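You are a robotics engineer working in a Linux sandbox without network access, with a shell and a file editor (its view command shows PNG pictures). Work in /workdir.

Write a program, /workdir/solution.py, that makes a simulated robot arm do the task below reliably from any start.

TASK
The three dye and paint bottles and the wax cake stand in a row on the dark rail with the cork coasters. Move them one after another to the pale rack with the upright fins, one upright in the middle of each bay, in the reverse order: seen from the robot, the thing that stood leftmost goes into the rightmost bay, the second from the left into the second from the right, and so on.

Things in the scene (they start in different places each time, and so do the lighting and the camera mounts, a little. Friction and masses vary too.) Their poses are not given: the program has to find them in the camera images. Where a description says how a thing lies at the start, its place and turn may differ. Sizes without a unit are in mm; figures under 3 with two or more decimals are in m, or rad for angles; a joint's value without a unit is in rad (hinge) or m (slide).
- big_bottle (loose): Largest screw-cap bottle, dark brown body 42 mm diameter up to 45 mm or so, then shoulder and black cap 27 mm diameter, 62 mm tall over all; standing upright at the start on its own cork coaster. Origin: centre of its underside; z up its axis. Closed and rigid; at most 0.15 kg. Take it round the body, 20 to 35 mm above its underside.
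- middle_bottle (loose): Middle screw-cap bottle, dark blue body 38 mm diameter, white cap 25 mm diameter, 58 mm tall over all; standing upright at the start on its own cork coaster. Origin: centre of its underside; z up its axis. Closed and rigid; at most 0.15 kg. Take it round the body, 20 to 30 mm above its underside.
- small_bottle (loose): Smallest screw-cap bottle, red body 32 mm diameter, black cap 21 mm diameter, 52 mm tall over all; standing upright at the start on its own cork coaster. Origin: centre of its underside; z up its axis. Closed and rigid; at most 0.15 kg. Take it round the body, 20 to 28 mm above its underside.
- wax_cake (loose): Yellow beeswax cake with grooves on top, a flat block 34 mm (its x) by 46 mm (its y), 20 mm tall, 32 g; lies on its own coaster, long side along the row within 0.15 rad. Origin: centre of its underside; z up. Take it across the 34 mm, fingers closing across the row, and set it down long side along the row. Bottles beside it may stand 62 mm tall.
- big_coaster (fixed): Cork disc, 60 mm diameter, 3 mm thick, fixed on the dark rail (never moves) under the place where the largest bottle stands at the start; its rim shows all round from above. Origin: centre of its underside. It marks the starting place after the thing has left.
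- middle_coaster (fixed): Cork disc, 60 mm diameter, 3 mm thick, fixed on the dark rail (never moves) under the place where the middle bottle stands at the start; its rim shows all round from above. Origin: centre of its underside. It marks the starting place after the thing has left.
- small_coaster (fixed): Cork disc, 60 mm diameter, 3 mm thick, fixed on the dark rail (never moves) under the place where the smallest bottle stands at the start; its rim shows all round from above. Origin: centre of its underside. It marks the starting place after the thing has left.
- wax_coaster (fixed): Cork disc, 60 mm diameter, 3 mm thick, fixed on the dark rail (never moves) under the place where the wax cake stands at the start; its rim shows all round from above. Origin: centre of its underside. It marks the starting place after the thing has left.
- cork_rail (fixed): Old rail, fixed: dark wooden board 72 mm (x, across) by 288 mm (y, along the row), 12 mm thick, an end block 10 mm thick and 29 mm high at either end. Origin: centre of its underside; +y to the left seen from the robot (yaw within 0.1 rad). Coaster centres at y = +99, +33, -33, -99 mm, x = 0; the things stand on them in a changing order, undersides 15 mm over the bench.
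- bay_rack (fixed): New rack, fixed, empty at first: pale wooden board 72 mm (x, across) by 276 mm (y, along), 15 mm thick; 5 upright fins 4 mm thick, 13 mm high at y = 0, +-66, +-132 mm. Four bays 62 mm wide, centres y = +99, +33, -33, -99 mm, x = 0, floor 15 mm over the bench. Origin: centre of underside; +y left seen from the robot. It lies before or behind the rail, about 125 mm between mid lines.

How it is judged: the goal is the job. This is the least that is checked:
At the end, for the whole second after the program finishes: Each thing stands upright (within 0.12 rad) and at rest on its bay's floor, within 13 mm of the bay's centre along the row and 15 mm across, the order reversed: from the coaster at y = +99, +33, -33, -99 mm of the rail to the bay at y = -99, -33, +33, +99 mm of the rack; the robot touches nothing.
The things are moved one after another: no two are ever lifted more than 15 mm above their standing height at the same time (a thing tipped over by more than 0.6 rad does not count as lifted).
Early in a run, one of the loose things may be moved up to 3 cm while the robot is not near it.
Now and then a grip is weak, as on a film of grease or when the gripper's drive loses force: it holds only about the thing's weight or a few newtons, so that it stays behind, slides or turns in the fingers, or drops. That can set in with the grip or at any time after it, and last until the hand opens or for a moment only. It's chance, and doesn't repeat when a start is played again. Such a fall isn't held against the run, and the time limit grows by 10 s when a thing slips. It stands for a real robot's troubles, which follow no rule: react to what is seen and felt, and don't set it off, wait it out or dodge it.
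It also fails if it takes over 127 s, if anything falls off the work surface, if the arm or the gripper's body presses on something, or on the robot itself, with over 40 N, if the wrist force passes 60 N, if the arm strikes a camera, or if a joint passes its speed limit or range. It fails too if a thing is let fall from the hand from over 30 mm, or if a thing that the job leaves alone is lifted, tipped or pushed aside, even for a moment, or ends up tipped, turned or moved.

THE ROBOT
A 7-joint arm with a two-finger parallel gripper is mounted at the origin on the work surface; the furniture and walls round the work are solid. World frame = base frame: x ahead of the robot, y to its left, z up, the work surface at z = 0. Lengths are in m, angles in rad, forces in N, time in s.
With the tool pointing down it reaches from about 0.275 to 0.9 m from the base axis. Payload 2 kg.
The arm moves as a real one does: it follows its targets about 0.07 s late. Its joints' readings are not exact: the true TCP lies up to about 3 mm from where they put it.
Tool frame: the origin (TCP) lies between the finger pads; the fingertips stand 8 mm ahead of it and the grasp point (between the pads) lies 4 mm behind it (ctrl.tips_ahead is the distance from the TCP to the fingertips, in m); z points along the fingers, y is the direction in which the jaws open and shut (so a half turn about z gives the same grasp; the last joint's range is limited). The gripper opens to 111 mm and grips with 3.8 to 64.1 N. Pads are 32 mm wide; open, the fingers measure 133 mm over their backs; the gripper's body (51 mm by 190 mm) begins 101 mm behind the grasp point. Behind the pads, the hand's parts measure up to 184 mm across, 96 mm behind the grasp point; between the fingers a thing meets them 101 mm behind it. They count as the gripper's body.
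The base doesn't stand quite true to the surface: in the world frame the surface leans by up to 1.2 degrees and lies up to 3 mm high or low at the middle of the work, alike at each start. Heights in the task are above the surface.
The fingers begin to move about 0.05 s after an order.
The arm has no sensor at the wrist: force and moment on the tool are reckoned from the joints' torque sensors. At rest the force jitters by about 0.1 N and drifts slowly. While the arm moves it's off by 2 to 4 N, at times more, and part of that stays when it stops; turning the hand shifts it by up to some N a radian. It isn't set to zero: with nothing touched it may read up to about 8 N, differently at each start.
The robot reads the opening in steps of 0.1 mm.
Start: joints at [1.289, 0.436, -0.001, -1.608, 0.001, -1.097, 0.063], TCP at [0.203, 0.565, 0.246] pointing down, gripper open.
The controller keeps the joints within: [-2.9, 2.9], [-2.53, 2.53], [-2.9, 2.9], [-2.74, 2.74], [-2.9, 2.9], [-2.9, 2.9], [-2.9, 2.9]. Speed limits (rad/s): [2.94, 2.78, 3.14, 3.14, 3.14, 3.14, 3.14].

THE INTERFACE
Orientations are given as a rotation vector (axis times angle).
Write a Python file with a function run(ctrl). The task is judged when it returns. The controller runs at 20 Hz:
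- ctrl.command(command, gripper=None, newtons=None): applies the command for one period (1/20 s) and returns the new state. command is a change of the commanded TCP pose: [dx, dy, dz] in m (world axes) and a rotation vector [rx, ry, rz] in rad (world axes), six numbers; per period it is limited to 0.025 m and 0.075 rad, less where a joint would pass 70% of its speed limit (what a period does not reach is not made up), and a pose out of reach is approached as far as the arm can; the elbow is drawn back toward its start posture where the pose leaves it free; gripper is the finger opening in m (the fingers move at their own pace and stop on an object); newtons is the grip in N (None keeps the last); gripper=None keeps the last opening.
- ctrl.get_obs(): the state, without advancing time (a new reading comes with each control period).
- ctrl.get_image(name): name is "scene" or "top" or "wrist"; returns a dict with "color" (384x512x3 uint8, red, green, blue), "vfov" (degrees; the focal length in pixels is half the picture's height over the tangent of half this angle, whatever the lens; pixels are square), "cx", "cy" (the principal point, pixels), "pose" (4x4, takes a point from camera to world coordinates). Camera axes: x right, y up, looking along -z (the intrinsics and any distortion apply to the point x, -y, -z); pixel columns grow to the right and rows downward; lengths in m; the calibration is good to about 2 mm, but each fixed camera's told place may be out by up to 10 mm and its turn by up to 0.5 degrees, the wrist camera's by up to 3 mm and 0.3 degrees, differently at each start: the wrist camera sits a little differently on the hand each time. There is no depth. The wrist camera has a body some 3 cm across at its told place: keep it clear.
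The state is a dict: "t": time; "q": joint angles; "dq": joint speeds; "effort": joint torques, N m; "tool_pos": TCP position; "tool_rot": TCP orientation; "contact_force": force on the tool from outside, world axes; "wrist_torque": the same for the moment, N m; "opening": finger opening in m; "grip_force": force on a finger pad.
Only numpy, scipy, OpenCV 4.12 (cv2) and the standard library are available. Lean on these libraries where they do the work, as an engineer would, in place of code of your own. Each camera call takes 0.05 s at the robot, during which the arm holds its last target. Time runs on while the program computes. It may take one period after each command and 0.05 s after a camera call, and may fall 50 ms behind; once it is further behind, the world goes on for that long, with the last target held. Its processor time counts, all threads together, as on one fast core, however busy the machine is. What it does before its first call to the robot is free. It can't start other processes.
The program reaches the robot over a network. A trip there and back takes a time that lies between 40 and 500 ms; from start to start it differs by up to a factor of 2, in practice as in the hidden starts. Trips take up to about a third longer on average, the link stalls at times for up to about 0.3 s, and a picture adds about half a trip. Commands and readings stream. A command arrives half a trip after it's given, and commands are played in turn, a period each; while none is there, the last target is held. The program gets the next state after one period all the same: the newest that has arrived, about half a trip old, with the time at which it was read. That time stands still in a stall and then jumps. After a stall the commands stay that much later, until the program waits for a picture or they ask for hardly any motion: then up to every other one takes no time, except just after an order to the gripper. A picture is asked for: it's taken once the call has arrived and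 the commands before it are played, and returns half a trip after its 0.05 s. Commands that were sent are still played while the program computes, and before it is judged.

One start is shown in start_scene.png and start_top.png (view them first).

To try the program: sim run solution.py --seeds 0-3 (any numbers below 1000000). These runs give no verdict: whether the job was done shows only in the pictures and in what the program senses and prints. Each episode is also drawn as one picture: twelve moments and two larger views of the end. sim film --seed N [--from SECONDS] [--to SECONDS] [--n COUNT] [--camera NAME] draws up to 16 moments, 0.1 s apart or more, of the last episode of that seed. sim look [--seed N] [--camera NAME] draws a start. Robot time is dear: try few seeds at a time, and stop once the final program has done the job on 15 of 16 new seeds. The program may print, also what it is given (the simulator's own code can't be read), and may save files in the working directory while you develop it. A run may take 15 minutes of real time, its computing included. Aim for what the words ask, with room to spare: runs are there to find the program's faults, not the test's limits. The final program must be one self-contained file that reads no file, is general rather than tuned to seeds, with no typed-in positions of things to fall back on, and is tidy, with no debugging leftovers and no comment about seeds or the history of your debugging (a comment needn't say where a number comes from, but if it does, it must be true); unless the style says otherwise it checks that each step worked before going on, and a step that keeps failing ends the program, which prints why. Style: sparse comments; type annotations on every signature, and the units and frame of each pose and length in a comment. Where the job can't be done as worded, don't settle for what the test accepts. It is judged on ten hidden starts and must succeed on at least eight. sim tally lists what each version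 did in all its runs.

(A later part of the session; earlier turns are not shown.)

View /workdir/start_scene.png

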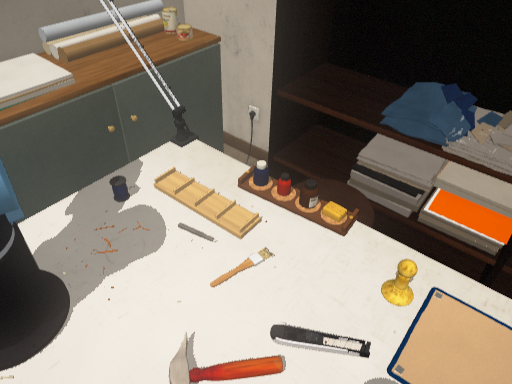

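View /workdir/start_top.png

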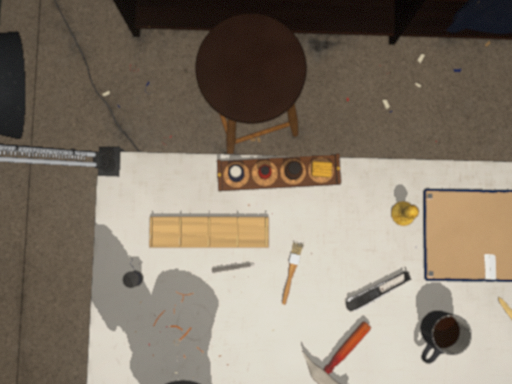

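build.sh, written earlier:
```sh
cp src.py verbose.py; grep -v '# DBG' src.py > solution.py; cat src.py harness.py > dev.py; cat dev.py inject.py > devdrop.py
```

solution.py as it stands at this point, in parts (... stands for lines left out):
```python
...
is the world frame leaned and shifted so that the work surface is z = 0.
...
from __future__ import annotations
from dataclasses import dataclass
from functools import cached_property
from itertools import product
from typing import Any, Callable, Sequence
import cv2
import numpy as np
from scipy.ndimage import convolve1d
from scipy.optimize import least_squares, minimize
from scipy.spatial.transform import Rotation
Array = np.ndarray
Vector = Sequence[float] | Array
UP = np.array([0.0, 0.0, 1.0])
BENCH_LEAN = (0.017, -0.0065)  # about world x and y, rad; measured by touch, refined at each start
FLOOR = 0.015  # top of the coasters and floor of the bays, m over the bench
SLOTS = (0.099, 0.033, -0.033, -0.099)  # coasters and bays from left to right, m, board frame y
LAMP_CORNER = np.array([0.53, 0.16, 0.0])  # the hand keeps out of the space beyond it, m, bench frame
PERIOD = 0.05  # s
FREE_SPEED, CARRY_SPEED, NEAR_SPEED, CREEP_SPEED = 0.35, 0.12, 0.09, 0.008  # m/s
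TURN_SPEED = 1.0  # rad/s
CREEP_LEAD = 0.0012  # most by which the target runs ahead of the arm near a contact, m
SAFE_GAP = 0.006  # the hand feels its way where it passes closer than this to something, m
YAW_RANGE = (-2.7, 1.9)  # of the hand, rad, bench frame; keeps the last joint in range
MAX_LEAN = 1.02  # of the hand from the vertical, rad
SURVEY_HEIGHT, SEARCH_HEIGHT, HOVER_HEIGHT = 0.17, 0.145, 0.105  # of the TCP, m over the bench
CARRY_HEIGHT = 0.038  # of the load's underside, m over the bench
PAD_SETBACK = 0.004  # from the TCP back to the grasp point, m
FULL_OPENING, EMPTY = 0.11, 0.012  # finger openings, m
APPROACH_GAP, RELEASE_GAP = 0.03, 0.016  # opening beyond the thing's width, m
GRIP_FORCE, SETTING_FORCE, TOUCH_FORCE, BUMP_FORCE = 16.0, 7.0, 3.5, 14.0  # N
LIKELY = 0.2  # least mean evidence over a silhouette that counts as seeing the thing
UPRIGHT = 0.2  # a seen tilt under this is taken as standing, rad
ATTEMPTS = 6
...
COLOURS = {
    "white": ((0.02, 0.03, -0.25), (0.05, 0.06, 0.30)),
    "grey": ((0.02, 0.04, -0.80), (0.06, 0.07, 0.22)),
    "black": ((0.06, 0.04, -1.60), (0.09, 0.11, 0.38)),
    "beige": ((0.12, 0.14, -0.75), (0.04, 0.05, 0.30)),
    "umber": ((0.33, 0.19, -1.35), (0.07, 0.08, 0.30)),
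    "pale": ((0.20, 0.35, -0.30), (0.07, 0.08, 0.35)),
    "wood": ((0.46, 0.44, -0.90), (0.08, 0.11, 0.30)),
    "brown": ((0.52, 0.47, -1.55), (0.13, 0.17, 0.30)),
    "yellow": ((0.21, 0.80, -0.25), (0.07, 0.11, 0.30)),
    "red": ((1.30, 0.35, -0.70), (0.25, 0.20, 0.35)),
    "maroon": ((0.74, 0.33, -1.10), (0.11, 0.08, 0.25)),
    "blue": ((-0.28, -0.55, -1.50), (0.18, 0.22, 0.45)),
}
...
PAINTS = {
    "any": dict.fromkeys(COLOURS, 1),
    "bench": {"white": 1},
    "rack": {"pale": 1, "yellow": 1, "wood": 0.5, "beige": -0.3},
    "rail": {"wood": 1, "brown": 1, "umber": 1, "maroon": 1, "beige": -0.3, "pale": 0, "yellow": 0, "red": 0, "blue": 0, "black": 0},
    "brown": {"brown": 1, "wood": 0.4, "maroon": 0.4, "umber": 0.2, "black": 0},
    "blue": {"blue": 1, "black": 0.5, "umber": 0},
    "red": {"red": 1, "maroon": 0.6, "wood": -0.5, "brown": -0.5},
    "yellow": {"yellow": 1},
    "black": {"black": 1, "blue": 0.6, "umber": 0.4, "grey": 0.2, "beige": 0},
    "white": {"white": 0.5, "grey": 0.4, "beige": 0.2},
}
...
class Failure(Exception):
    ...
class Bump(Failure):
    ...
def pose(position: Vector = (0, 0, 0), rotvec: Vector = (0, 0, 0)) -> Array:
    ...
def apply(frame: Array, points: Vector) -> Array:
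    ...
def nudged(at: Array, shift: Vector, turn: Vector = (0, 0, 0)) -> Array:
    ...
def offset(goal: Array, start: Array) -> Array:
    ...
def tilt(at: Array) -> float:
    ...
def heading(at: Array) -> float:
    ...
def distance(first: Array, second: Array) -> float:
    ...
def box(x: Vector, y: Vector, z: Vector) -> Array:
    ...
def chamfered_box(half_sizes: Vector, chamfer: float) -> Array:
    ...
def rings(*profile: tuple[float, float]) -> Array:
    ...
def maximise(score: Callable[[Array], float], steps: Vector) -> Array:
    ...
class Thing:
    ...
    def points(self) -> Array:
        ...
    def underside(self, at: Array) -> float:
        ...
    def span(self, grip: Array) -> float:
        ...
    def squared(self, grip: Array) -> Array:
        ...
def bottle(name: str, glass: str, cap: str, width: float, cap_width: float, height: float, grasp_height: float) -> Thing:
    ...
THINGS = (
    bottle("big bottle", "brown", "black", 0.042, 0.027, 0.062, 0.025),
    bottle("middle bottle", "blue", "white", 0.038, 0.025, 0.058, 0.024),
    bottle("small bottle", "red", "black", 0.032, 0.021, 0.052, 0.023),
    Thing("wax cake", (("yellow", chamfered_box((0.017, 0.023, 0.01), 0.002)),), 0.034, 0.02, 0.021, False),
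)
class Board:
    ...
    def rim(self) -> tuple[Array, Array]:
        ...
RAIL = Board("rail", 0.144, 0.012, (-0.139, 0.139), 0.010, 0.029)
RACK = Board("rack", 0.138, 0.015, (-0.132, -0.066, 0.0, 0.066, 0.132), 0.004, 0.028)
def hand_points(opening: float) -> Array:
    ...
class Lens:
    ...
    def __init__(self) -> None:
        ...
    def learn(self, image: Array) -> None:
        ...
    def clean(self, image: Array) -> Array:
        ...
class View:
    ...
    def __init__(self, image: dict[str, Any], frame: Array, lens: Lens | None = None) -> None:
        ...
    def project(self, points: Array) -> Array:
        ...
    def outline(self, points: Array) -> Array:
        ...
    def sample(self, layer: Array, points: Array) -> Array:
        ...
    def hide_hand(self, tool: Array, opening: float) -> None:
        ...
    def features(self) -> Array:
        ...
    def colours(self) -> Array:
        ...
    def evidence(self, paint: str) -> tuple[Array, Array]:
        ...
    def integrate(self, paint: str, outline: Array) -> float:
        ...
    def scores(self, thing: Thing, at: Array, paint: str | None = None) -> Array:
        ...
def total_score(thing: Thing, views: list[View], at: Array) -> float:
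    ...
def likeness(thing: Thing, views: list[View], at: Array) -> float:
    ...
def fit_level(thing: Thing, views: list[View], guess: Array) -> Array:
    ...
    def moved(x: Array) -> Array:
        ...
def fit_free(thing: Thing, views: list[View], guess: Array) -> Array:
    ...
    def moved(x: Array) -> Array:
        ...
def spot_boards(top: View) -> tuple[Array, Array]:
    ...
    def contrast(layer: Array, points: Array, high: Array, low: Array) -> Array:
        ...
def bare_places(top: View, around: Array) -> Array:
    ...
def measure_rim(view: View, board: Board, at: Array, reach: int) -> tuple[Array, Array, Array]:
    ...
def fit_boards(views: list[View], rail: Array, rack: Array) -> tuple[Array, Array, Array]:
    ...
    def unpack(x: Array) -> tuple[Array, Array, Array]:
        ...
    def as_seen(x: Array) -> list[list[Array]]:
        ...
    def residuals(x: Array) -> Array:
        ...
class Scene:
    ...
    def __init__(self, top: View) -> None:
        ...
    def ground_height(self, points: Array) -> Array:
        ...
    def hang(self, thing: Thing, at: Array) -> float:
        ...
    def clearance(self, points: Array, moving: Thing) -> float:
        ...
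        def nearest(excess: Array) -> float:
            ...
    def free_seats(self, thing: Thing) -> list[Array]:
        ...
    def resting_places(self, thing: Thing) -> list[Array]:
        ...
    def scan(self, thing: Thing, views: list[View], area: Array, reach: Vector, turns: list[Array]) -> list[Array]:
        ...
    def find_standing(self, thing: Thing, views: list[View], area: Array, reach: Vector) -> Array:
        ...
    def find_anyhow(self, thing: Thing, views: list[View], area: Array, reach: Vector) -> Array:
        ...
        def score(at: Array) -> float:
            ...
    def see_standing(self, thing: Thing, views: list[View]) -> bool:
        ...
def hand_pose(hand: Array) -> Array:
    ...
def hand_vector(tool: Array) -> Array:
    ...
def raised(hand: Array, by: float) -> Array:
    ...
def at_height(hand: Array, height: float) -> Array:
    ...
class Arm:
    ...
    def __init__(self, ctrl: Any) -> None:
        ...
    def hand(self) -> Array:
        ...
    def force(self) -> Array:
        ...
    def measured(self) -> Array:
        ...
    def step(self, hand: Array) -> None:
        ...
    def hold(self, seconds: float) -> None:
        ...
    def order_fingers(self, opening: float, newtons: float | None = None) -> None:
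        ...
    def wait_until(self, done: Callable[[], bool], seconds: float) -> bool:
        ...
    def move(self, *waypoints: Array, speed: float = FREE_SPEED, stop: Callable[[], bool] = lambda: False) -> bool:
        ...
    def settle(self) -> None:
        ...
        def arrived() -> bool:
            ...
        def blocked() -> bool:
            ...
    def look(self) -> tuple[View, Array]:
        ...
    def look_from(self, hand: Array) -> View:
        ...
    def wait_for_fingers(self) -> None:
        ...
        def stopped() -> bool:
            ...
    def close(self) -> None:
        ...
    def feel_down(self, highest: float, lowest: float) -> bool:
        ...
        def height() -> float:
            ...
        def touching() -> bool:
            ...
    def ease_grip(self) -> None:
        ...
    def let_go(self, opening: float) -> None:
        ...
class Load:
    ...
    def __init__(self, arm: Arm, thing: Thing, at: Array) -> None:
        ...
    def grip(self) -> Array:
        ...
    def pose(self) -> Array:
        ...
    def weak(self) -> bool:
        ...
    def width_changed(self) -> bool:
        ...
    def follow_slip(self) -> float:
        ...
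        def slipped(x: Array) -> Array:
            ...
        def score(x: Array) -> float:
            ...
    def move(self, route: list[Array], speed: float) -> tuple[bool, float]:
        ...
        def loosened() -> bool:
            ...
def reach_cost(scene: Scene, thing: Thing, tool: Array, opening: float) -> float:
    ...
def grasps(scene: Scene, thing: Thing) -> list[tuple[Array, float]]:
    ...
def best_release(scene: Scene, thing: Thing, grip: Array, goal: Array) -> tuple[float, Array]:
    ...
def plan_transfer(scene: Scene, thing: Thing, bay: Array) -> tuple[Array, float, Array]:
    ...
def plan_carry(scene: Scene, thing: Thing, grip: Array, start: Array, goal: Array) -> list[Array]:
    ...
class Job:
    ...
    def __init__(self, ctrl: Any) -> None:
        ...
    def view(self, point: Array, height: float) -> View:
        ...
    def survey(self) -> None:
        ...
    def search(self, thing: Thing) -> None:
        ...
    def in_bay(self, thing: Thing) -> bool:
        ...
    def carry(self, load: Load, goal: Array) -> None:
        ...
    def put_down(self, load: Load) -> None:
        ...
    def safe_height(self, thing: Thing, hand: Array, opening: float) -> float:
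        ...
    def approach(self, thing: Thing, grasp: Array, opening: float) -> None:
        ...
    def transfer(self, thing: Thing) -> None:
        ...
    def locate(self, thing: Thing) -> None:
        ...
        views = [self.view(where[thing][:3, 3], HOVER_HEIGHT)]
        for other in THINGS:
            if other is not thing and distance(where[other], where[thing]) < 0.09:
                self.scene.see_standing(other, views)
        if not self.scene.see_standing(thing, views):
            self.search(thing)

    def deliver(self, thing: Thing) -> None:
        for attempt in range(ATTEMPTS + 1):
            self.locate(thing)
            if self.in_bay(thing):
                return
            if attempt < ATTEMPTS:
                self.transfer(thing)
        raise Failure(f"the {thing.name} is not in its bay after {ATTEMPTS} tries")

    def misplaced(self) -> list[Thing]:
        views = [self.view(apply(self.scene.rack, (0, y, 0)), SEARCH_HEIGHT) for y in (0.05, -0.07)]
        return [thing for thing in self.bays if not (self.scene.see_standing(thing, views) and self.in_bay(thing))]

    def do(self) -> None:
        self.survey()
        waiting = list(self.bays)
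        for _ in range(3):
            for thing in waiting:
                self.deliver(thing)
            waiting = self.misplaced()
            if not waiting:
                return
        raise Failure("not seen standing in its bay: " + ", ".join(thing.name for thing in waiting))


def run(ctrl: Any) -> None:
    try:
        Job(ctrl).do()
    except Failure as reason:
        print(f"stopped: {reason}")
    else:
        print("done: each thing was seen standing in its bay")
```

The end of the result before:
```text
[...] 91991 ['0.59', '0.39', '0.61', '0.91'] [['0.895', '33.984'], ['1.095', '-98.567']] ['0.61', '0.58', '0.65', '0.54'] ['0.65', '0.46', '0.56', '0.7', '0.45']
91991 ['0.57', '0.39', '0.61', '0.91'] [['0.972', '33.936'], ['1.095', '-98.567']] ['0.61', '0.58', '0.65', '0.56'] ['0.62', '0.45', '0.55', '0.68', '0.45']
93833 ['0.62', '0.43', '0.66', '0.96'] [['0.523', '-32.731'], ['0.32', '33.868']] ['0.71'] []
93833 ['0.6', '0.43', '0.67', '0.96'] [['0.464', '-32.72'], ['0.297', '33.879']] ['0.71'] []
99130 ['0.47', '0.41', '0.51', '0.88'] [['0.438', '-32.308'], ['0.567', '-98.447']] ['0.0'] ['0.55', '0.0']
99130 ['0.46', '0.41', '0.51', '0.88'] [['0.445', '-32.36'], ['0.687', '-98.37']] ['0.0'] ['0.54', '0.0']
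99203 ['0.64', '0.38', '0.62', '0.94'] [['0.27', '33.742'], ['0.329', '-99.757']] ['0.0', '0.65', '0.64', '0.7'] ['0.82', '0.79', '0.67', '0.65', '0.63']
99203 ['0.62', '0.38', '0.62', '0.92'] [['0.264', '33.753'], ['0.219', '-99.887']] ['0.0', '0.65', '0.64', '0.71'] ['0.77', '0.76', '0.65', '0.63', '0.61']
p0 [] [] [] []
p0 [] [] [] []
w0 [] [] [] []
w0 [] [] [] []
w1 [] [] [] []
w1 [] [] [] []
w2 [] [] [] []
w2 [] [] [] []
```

```bash
cd /workdir && python3 - <<'E'
s=open('src.py').read()
a=s.index('    def deliver(self'); b=s.index('\n\ndef run(ctrl')
s=s[:a]+'''    def do(self) -> None:
        self.survey()
        waiting = list(self.bays)
        tries = dict.fromkeys(waiting, 0)
        while waiting:
            thing = waiting[0]
            self.locate(thing)
            if self.in_bay(thing):
                print('inbay',thing.name,((np.linalg.inv(self.bays[thing])@self.scene.where[thing])[:2,3]*1000).round(1))  # DBG
                waiting.pop(0)
            elif tries[thing] < ATTEMPTS:
                tries[thing] += 1
                self.transfer(thing)
                waiting += [other for other in self.bays if other not in waiting]  # they may have been knocked
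            else:
                raise Failure(f"the {thing.name} is not in its bay after {ATTEMPTS} tries")
'''+s[b:]
open('src.py','w').write(s)
E
sh build.sh; tail -42 solution.py; sim run solution.py --seeds 104-107
```

```text
        load = Load(self.arm, thing, self.scene.where[thing])
        if load.weak() or abs(load.width - thing.span(load.grip)) > 0.005:
            print(f"no firm grip on the {thing.name}")
            self.arm.let_go(opening)
        else:
            self.carry(load, goal)
            self.put_down(load)

    def locate(self, thing: Thing) -> None:
        """Measure a thing afresh from above, and its neighbours with it."""
        where = self.scene.where
        views = [self.view(where[thing][:3, 3], HOVER_HEIGHT)]
        for other in THINGS:
            if other is not thing and distance(where[other], where[thing]) < 0.09:
                self.scene.see_standing(other, views)
        if not self.scene.see_standing(thing, views):
            self.search(thing)

    def do(self) -> None:
        self.survey()
        waiting = list(self.bays)
        tries = dict.fromkeys(waiting, 0)
        while waiting:
            thing = waiting[0]
            self.locate(thing)
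            if self.in_bay(thing):
                waiting.pop(0)
            elif tries[thing] < ATTEMPTS:
                tries[thing] += 1
                self.transfer(thing)
                waiting += [other for other in self.bays if other not in waiting]  # they may have been knocked
            else:
                raise Failure(f"the {thing.name} is not in its bay after {ATTEMPTS} tries")


def run(ctrl: Any) -> None:
    try:
        Job(ctrl).do()
    except Failure as reason:
        print(f"stopped: {reason}")
    else:
        print("done: each thing was seen standing in its bay")
seed 104: ran (66.03 s, 2.02 s of it while the program computed)
  peaks (forces smoothed over 0.04 s; joint_speed as a share of its limit): {'wrist_N': 14.36, 'joint_speed': 0.26}
  printed:
    the small bottle slipped on the way
    done: each thing was seen standing in its bay
seed 105: ran (65.22 s, 2.07 s of it while the program computed)
  peaks (forces smoothed over 0.04 s; joint_speed as a share of its limit): {'wrist_N': 16.08, 'joint_speed': 0.25}
  printed:
    done: each thing was seen standing in its bay
seed 106: ran (77.98 s, 2.91 s of it while the program computed)
  peaks (forces smoothed over 0.04 s; joint_speed as a share of its limit): {'wrist_N': 14.87, 'joint_speed': 0.29}
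  printed:
    no firm grip on the wax cake
    done: each thing was seen standing in its bay
seed 107: ran (64.11 s, 2.17 s of it while the program computed)
  peaks (forces smoothed over 0.04 s; joint_speed as a share of its limit): {'wrist_N': 11.98, 'joint_speed': 0.28}
  printed:
    done: each thing was seen standing in its bay
seed 104 drawn, picture: /workdir/pics/film_43_104.png
seed 105 drawn, picture: /workdir/pics/film_43_105.png
seed 106 drawn, picture: /workdir/pics/film_43_106.png
seed 107 drawn, picture: /workdir/pics/film_43_107.png
4 run
```

View /workdir/pics/film_43_104.png

View /workdir/pics/film_43_105.png

View /workdir/pics/film_43_106.png

View /workdir/pics/film_43_107.png

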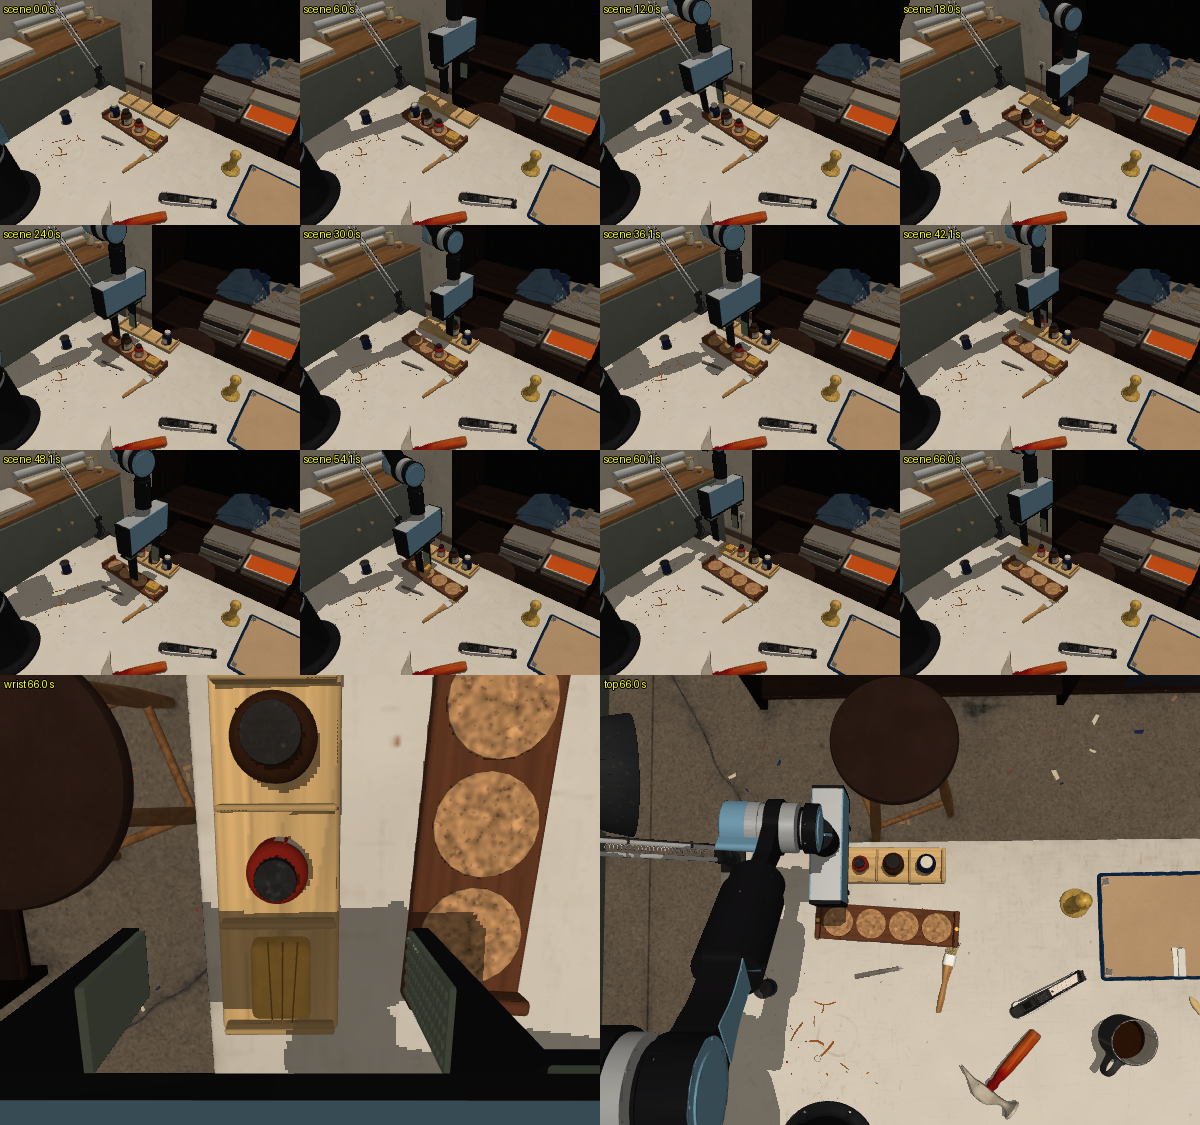

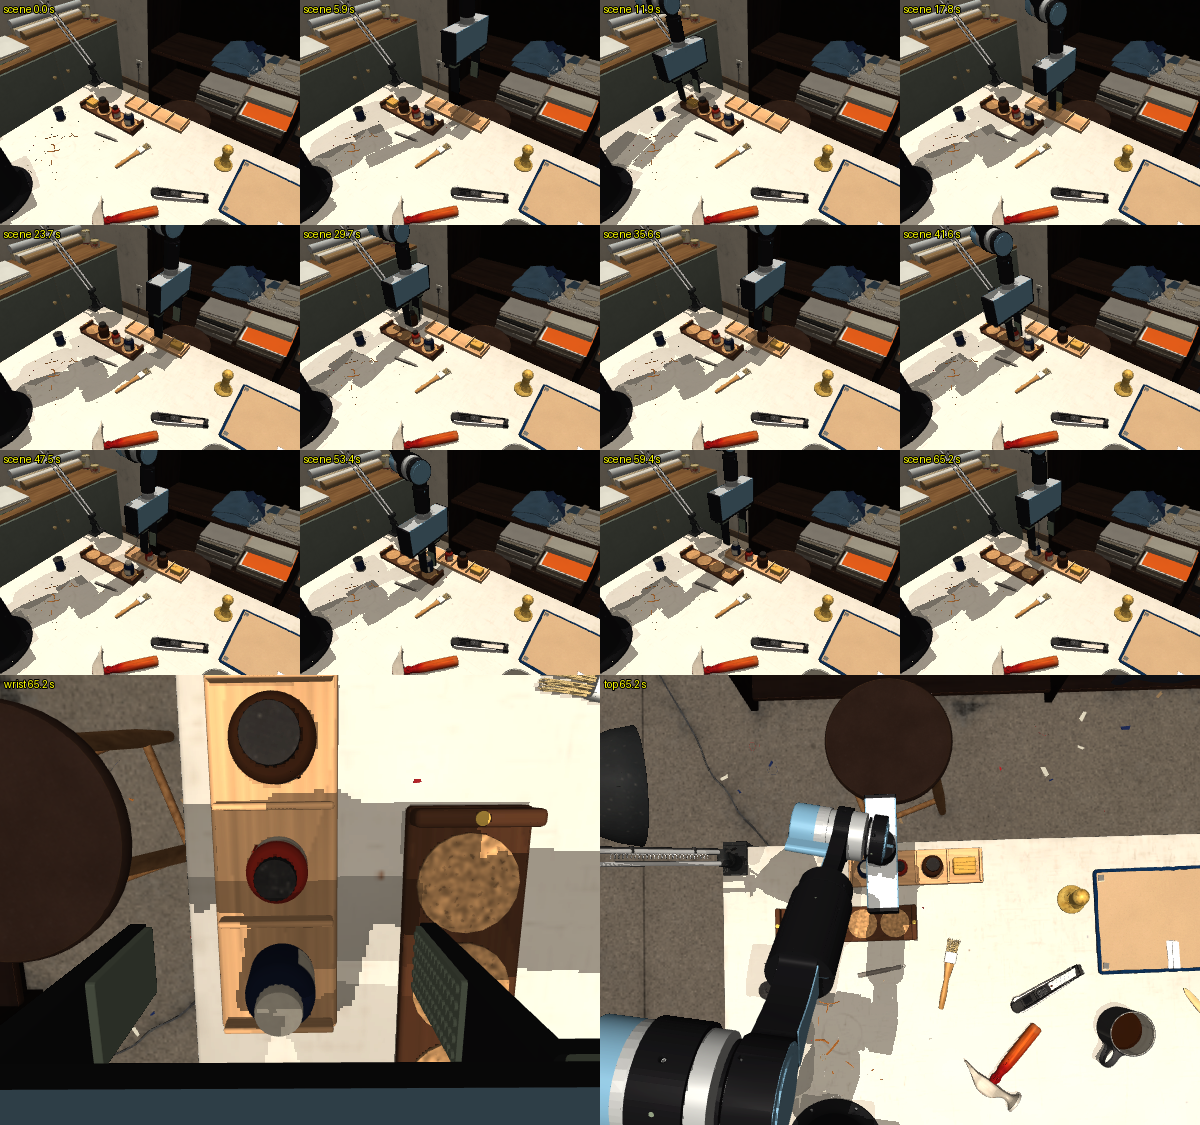

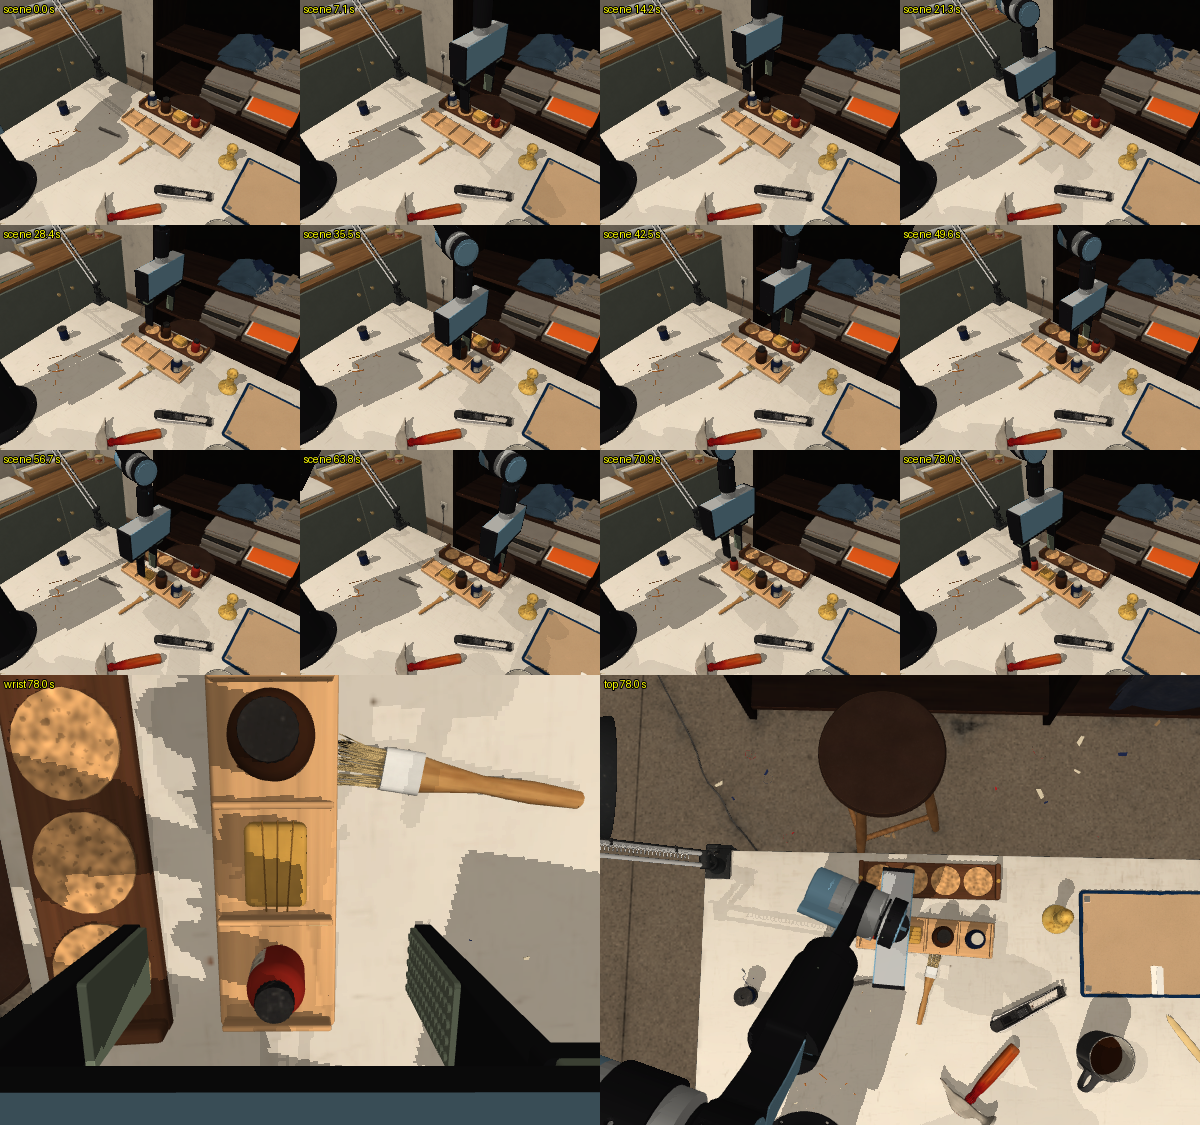

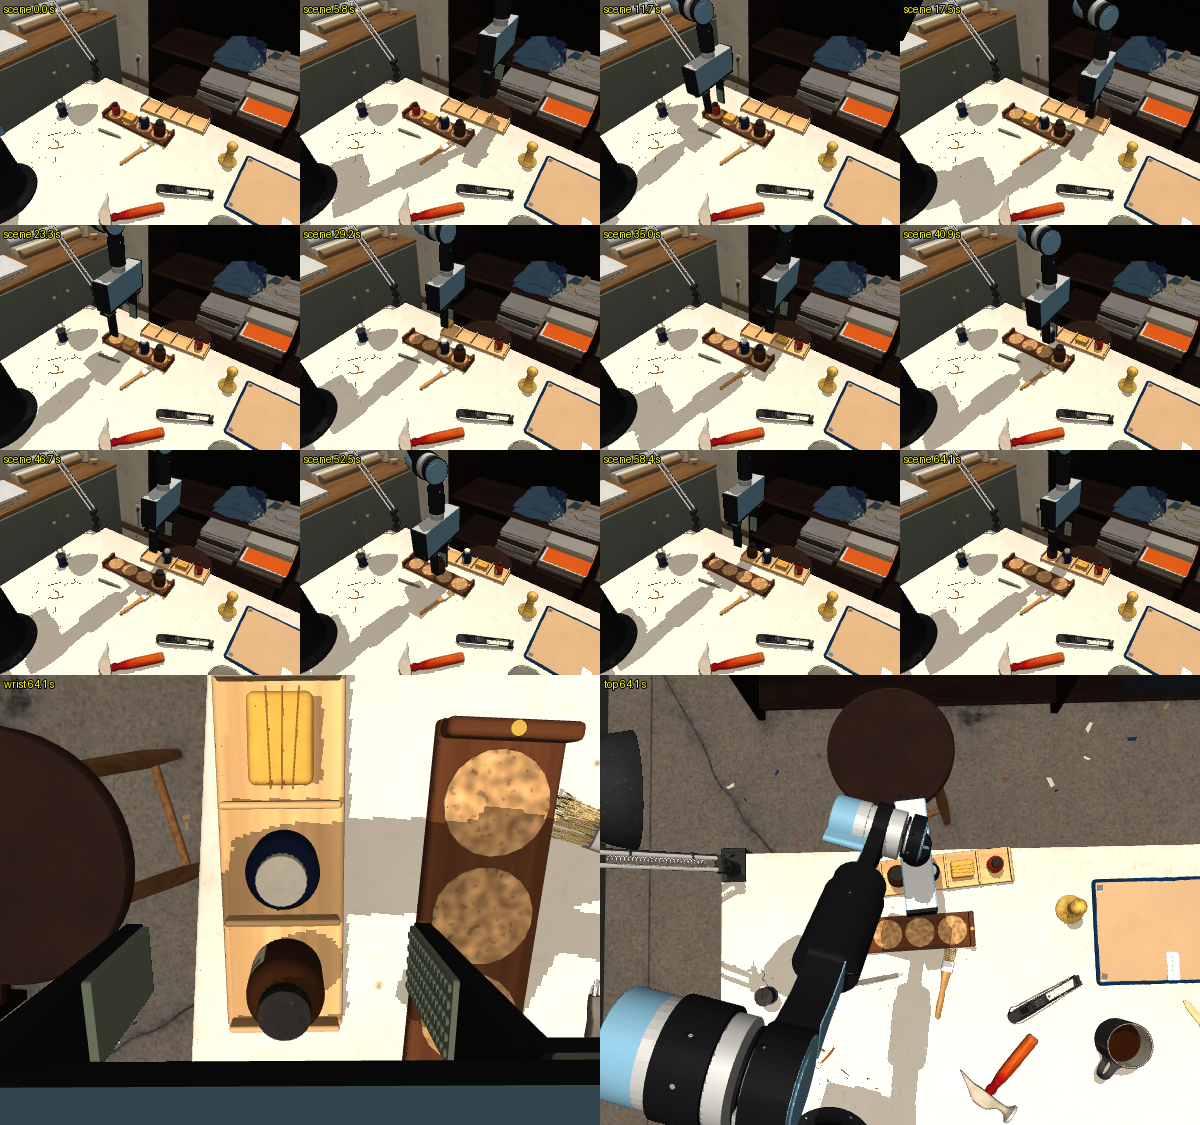

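```bash
cd /workdir && sim film --seed 104 --from 38.5 --to 44.5 --n 12 --camera wrist; sim film --seed 106 --from 0 --to 20 --n 16 --camera wrist; sim run solution.py --seeds 108-111
```

```text
picture: /workdir/pics/part_7_104.png
picture: /workdir/pics/part_8_106.png
seed 108: ran (63.72 s, 1.98 s of it while the program computed)
  peaks (forces smoothed over 0.04 s; joint_speed as a share of its limit): {'wrist_N': 12.51, 'joint_speed': 0.26}
  printed:
    done: each thing was seen standing in its bay
seed 109: ran (71.6 s, 2.32 s of it while the program computed)
  peaks (forces smoothed over 0.04 s; joint_speed as a share of its limit): {'wrist_N': 14.16, 'joint_speed': 0.31}
  printed:
    no firm grip on the wax cake
    done: each thing was seen standing in its bay
seed 110: ran (64.48 s, 1.99 s of it while the program computed)
  peaks (forces smoothed over 0.04 s; joint_speed as a share of its limit): {'wrist_N': 13.28, 'joint_speed': 0.32}
  printed:
    done: each thing was seen standing in its bay
seed 111: ran (65.49 s, 1.95 s of it while the program computed)
  peaks (forces smoothed over 0.04 s; joint_speed as a share of its limit): {'wrist_N': 10.37, 'joint_speed': 0.28}
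  printed:
    done: each thing was seen standing in its bay
seed 108 drawn, picture: /workdir/pics/film_47_108.png
seed 109 drawn, picture: /workdir/pics/film_47_109.png
seed 110 drawn, picture: /workdir/pics/film_47_110.png
seed 111 drawn, picture: /workdir/pics/film_47_111.png
4 run
```

View /workdir/pics/part_7_104.png

View /workdir/pics/part_8_106.png

```bash
cd /workdir && cat > ends.py <<'E'
import cv2,sys,glob,numpy as np
O=[]
for s in sys.argv[1:]:
    f=sorted(glob.glob(f'pics/film_*_{s}.png'),key=lambda p:int(p.split('_')[1]))[-1];b=cv2.imread(f)
    a=cv2.resize(b[60:180,60:240],(675,450),interpolation=cv2.INTER_CUBIC)[:,:600];cv2.putText(a,s+' start',(5,30),0,1,(0,255,0),2)
    O.append(np.hstack([a,b[675:1125]]))
cv2.imwrite('m.png',cv2.resize(np.vstack(O),None,fx=.8,fy=.8,interpolation=cv2.INTER_AREA))
E
python3 ends.py 108 109 110 111
```

View /workdir/m.png

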